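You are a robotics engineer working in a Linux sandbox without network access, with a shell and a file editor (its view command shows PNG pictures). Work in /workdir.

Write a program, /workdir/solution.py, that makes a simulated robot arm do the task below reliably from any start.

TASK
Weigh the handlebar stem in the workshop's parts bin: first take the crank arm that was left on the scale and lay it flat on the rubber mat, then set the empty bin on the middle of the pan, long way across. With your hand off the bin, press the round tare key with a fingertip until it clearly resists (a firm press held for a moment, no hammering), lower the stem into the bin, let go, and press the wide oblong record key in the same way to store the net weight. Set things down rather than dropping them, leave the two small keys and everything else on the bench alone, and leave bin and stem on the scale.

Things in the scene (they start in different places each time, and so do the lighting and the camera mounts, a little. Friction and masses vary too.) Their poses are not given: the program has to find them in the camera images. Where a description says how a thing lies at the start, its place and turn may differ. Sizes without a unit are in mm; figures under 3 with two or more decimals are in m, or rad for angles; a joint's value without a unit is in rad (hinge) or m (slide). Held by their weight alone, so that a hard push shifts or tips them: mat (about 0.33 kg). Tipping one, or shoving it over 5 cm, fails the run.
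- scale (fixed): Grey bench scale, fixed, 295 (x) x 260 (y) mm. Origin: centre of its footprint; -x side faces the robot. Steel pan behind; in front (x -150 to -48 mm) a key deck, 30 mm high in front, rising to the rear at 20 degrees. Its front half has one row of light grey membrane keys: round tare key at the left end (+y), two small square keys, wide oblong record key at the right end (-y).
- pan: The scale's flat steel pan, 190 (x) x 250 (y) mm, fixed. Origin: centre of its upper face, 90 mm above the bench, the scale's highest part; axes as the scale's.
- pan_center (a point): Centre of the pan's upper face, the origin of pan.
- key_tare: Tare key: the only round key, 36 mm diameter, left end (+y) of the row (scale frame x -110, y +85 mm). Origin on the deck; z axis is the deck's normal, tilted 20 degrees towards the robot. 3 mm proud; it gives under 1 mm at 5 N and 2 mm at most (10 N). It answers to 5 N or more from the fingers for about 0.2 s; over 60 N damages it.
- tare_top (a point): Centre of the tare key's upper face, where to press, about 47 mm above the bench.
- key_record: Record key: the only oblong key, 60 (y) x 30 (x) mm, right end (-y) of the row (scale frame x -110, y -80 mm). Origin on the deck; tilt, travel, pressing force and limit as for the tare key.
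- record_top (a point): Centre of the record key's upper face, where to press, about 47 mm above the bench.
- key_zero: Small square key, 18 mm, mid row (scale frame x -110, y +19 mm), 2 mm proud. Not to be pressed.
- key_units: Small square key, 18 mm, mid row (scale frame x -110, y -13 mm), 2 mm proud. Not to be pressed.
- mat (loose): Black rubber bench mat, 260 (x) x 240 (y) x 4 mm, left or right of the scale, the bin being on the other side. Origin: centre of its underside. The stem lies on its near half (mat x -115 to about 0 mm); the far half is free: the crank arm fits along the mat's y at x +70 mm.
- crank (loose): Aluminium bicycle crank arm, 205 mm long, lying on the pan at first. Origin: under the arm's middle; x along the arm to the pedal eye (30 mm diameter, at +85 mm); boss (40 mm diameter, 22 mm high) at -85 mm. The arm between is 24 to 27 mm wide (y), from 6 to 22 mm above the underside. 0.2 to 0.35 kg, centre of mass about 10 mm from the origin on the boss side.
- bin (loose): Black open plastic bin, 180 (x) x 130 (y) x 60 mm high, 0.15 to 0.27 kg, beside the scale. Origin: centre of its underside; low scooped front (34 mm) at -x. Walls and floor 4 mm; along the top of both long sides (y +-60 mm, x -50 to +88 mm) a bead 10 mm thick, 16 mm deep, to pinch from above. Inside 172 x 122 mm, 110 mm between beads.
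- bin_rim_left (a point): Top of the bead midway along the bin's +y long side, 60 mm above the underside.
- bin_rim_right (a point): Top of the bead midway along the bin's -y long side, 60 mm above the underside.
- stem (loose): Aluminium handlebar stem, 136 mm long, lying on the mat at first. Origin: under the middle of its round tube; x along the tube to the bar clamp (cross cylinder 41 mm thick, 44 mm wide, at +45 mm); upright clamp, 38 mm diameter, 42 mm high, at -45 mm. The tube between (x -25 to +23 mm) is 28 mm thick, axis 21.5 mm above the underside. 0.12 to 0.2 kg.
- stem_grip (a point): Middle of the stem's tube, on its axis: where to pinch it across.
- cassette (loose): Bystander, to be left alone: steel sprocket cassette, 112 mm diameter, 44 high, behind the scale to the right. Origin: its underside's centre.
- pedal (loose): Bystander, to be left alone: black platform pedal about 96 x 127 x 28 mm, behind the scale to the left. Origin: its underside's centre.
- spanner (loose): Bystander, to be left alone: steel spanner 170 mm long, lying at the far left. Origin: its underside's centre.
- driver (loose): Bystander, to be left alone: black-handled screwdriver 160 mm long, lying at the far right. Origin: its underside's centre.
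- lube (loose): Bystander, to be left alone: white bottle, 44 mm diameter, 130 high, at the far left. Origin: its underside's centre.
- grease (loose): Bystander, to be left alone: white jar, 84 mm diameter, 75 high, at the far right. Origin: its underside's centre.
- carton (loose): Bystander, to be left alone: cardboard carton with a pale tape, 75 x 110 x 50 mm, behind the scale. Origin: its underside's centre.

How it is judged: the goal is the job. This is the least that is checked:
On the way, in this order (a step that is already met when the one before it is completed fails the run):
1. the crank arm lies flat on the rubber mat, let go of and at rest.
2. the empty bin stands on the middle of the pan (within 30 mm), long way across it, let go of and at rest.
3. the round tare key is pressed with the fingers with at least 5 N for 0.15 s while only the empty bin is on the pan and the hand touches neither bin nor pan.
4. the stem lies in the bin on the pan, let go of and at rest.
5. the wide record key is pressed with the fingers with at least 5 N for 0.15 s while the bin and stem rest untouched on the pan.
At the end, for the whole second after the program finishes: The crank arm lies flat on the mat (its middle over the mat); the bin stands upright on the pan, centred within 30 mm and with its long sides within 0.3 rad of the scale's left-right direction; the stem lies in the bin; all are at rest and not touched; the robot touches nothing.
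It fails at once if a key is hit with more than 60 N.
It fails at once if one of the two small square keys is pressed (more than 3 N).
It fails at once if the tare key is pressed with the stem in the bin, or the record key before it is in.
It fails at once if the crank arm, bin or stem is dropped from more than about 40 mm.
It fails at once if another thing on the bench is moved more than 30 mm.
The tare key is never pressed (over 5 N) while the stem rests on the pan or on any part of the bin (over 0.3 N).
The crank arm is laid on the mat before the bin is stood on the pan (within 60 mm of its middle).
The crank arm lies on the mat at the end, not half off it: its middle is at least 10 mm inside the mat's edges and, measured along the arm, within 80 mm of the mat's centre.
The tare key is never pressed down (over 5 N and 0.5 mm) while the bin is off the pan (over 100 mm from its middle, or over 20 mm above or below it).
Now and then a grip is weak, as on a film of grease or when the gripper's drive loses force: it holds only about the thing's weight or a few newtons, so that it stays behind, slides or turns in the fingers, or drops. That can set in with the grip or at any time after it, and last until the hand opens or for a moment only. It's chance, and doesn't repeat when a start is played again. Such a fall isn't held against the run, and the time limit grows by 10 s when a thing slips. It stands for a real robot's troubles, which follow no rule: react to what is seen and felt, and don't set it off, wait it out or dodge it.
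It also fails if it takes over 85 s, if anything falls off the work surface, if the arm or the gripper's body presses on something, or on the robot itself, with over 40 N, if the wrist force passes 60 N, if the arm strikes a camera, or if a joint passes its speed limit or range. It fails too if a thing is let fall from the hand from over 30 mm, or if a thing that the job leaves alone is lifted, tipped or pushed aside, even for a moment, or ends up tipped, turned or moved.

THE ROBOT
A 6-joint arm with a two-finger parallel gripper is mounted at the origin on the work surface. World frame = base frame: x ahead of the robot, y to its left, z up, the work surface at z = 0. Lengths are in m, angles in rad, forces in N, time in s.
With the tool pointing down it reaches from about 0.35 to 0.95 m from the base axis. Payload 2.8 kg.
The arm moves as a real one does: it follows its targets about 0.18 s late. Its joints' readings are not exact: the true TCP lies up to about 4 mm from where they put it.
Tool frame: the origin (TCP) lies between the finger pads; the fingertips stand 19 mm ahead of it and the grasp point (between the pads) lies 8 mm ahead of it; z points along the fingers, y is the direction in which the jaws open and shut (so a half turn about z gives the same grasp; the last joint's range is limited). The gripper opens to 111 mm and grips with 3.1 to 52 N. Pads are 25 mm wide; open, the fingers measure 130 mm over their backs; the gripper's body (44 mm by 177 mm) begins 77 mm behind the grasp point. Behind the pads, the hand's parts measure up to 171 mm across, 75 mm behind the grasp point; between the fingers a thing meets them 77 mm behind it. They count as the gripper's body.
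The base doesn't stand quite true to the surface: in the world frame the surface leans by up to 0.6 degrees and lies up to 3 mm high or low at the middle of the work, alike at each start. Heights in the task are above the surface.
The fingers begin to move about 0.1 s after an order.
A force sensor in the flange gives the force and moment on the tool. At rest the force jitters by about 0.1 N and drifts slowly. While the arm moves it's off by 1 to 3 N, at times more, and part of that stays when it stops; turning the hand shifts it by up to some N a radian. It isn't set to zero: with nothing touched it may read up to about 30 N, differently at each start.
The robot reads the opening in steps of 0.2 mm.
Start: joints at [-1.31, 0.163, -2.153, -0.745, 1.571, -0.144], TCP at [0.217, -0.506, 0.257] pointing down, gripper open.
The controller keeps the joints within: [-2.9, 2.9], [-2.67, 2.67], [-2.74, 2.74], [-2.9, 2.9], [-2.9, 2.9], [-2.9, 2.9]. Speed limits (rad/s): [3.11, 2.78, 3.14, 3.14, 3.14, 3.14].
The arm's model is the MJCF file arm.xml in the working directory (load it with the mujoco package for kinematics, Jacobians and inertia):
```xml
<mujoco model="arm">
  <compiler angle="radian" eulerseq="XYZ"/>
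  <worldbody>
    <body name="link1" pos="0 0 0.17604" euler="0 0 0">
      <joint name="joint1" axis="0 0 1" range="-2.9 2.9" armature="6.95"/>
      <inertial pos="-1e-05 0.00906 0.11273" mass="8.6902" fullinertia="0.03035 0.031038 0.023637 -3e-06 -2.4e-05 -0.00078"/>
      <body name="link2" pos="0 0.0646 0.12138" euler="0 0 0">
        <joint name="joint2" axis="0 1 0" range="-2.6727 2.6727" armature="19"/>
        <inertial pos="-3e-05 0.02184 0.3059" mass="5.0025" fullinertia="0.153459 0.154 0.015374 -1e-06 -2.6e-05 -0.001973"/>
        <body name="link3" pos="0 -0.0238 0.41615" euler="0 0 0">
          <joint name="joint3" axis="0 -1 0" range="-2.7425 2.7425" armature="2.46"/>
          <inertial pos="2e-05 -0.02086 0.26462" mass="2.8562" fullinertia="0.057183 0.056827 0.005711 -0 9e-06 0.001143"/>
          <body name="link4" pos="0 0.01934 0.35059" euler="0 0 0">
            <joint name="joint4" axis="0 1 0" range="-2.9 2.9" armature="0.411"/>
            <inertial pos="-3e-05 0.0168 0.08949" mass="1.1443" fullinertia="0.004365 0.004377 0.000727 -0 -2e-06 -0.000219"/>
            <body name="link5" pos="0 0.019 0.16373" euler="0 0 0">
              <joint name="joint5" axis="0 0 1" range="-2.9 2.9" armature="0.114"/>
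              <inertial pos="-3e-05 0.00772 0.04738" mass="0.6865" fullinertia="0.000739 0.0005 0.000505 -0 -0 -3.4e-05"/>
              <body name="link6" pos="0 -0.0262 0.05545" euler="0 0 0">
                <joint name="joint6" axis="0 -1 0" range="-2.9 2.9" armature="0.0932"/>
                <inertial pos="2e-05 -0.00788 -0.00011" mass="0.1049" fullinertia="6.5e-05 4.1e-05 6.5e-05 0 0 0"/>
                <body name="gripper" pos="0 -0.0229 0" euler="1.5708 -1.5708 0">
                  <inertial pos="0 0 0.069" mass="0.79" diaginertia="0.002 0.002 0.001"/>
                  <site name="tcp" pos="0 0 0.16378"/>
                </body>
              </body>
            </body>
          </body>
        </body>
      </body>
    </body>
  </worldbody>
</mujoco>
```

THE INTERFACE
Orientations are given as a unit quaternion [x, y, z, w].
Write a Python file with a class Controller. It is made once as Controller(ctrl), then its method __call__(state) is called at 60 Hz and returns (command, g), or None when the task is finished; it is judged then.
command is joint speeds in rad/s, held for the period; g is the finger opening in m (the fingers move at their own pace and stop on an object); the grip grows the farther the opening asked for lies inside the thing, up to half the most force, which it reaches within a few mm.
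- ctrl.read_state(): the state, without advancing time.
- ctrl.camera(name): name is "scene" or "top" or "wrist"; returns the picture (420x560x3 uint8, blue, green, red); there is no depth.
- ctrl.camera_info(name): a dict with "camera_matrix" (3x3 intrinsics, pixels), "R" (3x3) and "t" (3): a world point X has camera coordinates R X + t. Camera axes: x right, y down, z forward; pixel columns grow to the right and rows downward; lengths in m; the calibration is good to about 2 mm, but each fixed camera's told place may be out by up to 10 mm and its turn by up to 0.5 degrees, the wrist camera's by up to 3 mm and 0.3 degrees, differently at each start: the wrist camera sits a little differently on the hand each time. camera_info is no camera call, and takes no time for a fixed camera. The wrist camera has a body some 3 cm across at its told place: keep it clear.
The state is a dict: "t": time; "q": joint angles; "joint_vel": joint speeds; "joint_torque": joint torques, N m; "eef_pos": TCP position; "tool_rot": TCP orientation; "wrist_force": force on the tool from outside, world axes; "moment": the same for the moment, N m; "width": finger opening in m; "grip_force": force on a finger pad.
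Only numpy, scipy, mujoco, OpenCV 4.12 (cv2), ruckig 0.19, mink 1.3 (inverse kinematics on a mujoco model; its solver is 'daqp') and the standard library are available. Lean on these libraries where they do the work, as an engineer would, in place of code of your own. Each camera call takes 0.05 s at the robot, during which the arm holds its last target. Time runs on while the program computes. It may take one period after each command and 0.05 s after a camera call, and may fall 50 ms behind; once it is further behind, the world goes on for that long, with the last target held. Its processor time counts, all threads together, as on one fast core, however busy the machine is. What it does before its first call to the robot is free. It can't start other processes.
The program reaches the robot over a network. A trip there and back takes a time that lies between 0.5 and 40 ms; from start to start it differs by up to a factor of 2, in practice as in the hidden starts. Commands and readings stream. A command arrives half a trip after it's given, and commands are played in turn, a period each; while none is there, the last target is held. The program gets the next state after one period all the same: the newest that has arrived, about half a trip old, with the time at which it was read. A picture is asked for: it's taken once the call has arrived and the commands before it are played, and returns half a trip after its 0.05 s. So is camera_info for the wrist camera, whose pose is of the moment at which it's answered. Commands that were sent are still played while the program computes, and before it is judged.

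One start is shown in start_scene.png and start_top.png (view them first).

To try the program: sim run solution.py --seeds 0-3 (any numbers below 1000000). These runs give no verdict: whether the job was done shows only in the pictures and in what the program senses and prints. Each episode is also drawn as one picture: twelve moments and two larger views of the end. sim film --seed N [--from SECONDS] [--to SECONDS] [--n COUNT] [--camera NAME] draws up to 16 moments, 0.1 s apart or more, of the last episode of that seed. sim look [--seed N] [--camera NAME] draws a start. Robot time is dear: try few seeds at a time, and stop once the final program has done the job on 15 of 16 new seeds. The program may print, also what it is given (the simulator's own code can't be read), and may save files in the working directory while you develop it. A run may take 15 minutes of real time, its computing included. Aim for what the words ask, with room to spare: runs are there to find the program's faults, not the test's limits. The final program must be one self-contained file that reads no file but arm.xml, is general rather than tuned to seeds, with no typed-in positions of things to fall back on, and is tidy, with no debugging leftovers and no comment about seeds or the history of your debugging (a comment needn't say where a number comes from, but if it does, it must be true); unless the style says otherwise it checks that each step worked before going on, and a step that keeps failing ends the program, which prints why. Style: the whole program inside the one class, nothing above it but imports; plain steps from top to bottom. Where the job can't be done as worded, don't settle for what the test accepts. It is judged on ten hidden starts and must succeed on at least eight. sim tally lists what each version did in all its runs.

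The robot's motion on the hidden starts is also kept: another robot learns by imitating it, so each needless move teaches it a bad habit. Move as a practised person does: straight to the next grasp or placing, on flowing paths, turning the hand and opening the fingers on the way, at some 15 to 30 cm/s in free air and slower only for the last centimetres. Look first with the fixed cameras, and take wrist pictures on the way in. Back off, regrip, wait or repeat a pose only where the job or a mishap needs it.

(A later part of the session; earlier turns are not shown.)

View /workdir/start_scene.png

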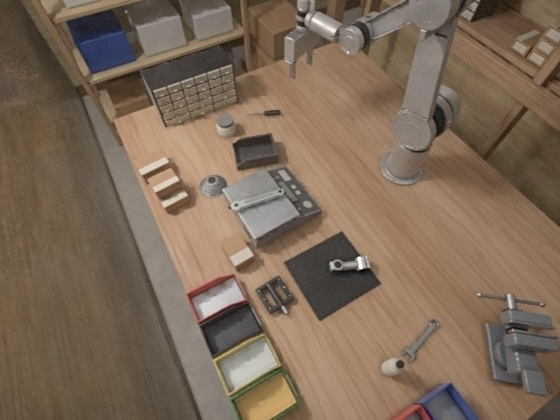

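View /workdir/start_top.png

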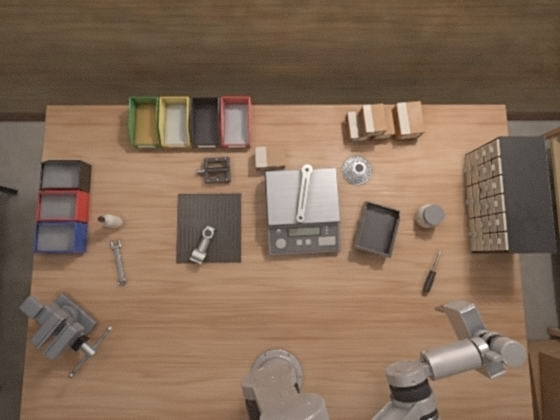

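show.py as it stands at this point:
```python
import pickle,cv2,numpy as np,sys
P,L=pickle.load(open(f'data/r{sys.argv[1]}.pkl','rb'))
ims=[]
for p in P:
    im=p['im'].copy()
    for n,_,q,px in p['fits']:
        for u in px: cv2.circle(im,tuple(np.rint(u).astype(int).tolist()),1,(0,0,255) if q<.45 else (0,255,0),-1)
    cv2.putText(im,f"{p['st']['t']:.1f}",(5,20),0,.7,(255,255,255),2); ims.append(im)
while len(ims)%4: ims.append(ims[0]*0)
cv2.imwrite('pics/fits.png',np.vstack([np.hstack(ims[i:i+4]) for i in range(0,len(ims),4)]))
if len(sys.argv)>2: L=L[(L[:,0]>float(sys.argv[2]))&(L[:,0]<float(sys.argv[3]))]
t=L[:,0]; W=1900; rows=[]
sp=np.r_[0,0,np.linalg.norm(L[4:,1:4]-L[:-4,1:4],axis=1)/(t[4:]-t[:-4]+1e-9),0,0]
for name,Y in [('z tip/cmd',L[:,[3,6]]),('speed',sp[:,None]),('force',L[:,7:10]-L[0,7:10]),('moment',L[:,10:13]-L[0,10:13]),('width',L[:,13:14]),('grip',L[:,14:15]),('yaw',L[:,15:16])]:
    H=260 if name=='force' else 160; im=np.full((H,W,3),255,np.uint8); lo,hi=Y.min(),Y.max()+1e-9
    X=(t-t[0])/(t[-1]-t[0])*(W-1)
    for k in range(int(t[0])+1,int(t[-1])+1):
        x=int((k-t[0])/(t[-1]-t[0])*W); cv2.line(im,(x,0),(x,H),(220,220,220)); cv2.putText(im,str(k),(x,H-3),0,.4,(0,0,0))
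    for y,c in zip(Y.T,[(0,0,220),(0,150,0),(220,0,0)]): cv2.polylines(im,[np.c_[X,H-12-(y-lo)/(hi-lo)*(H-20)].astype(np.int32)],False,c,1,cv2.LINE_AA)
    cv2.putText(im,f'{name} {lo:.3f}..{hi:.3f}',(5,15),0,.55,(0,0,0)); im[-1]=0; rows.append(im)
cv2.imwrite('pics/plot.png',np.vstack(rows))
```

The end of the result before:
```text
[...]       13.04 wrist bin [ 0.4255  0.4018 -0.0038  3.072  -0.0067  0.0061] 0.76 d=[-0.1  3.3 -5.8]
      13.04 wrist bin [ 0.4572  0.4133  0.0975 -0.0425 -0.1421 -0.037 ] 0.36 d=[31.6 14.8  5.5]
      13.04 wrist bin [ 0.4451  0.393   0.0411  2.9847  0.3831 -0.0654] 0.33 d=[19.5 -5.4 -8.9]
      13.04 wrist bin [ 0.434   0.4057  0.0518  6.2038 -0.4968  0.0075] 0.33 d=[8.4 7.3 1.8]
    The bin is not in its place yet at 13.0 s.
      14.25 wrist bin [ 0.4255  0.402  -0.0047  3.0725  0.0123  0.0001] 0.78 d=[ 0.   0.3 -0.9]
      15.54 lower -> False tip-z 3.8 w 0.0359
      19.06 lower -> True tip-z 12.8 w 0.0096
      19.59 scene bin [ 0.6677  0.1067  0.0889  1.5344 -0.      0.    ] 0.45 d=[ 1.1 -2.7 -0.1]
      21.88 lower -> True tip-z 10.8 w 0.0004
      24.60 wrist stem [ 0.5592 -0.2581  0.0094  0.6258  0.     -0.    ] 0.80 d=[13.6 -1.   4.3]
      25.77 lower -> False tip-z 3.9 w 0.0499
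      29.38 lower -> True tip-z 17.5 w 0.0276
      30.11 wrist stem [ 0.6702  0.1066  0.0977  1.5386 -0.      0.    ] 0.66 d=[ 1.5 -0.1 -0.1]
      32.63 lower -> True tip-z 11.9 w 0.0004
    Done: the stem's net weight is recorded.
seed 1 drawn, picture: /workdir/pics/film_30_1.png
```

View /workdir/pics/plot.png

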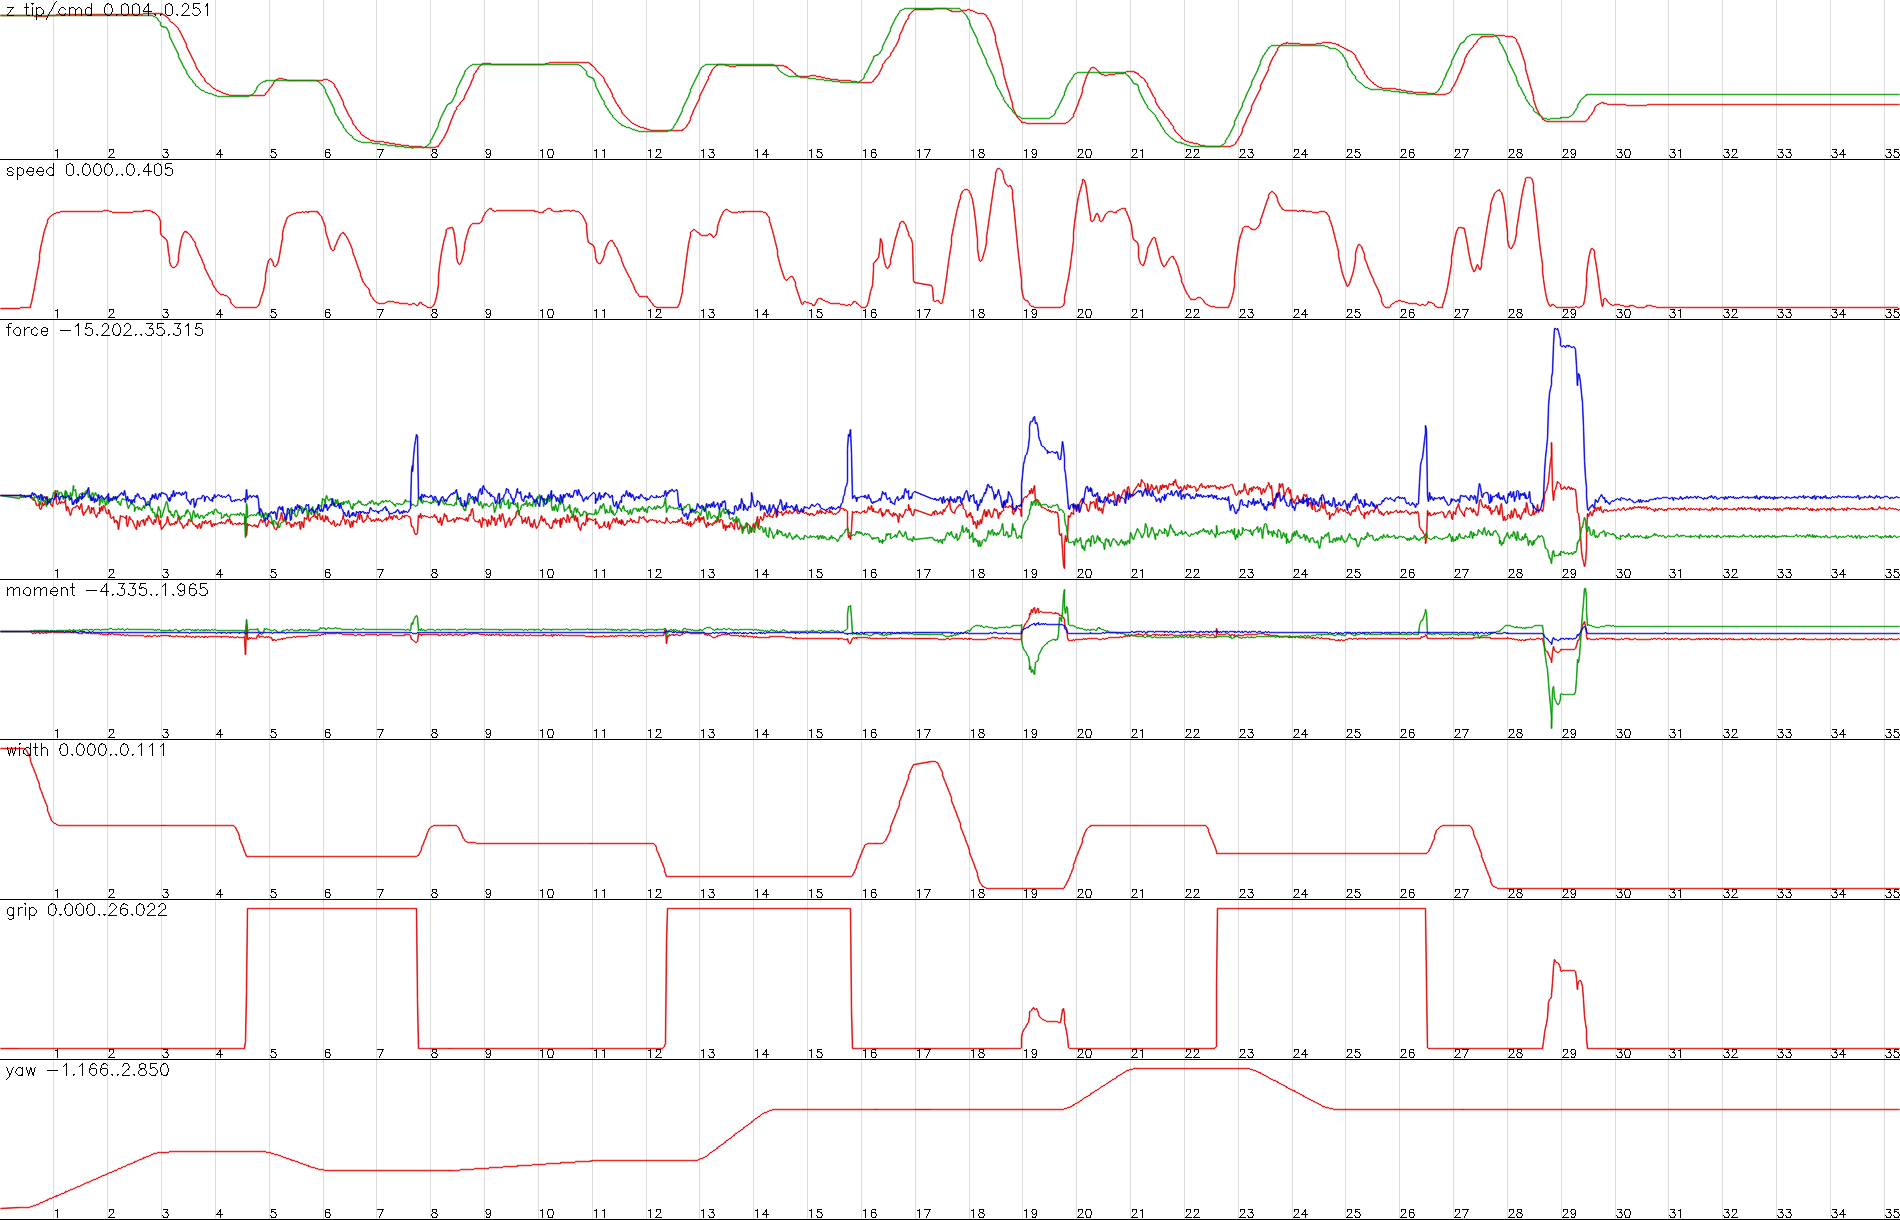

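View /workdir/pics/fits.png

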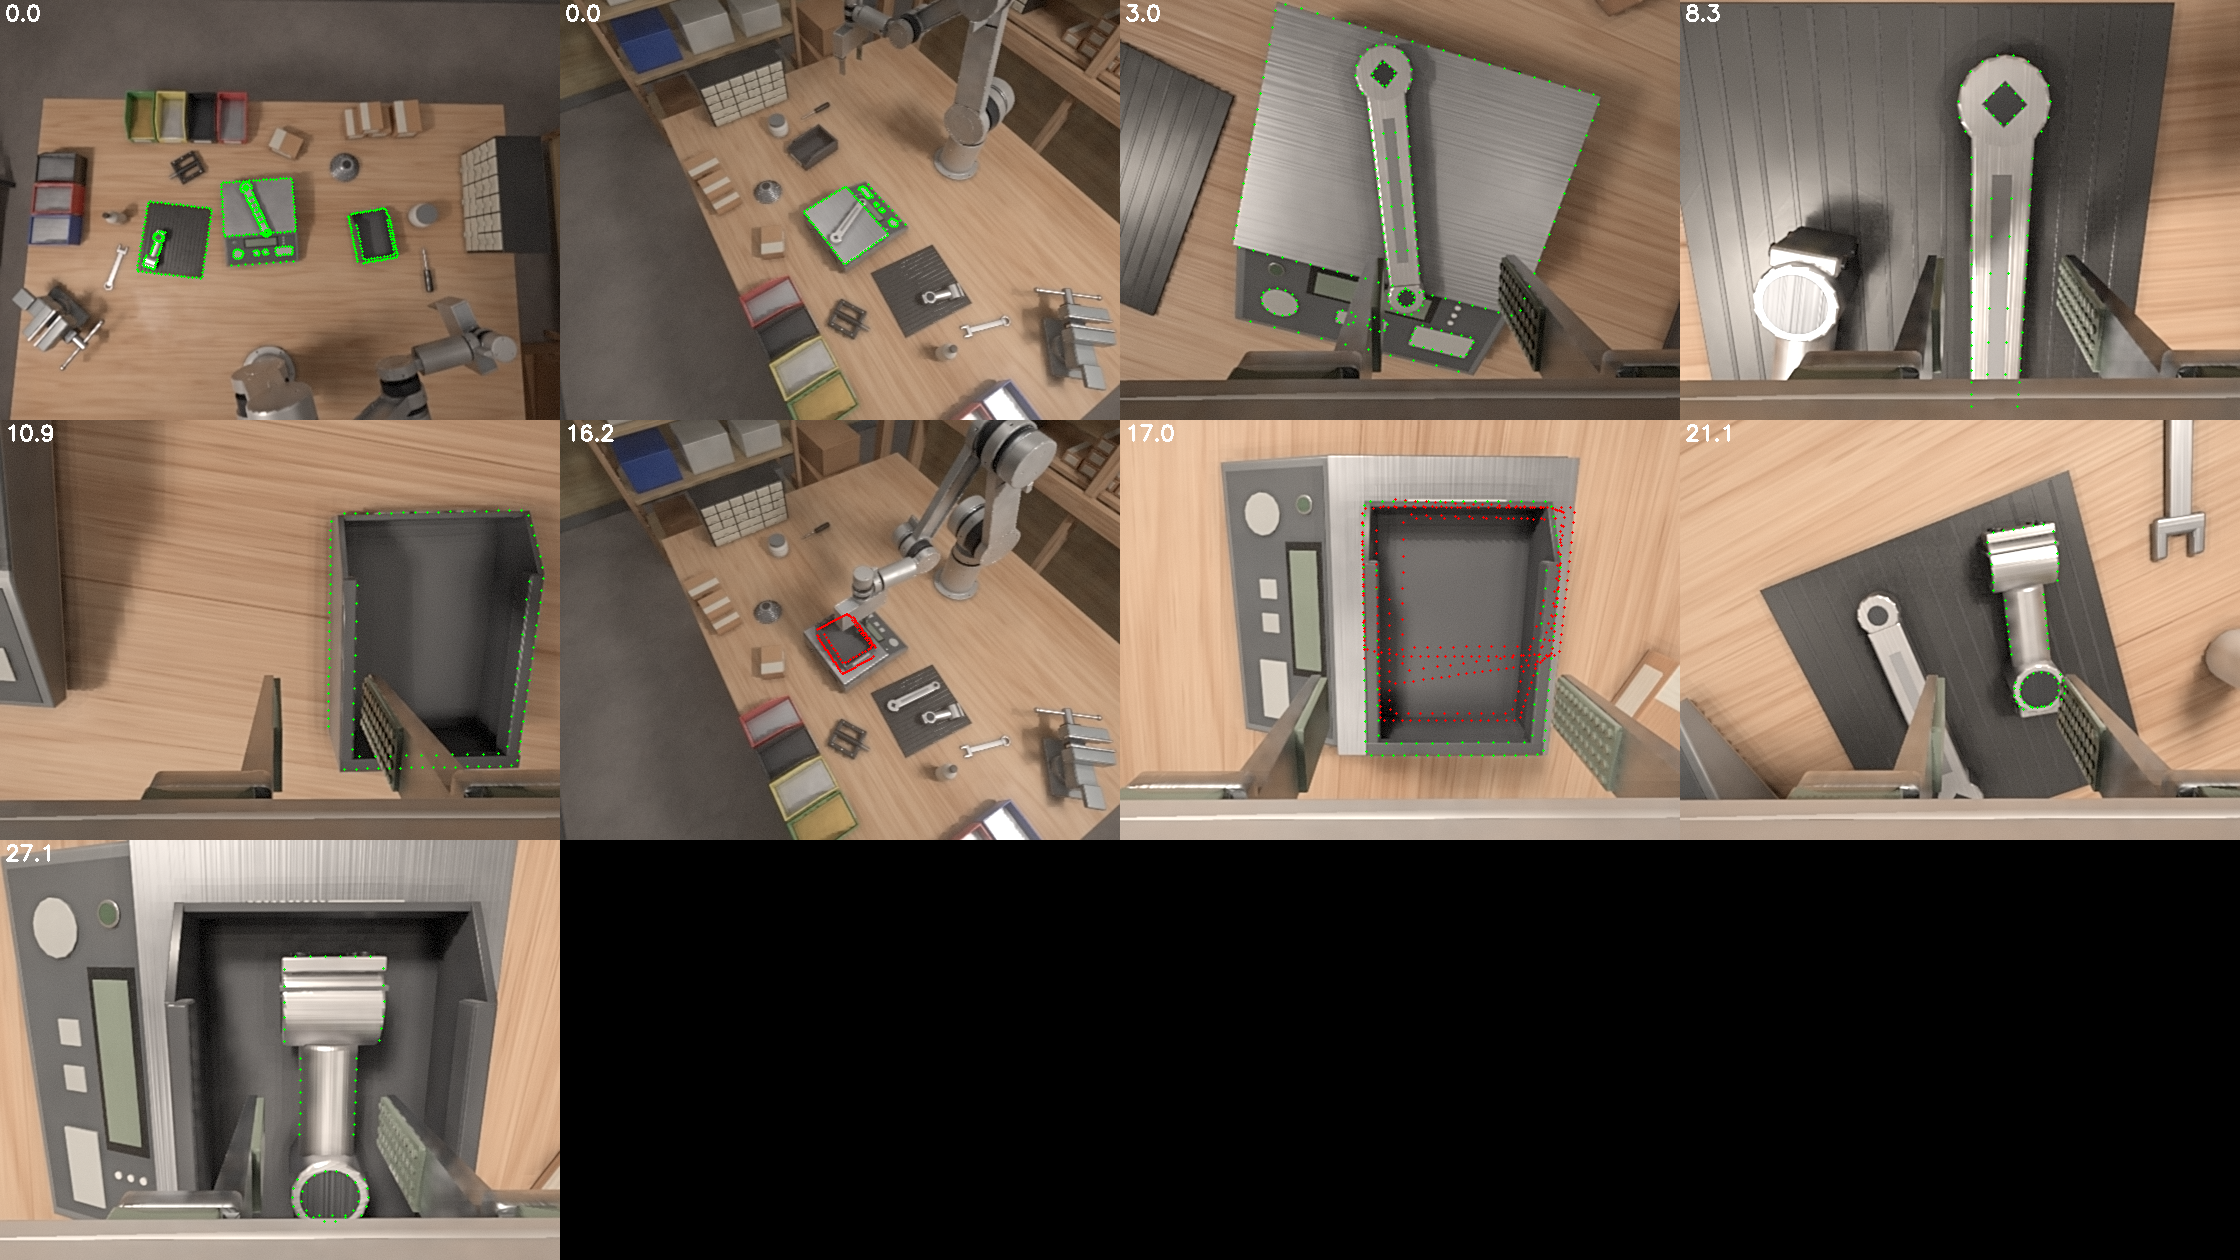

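```bash
cd /workdir; python show.py 1; python - <<'E'
import pickle,numpy as np
for s in (0,1):
    P,L=pickle.load(open(f'data/r{s}.pkl','rb')); print(L[:,16:].min(0),L[:,16:].max(0))
E
```

View /workdir/pics/fits.png

```text
[-1.31040299 -0.06245596 -2.69216065 -2.70150258  1.51475369 -2.21886699] [ 0.63624992  1.22488994 -2.05893816 -0.69231941  1.72869842  0.53477434]
[-1.31040407 -0.0037488  -2.6710952  -2.35222895  1.46472131 -0.14441087] [ 0.61418433  1.04710621 -1.7561645  -0.66207101  1.60726424  1.95448364]
```

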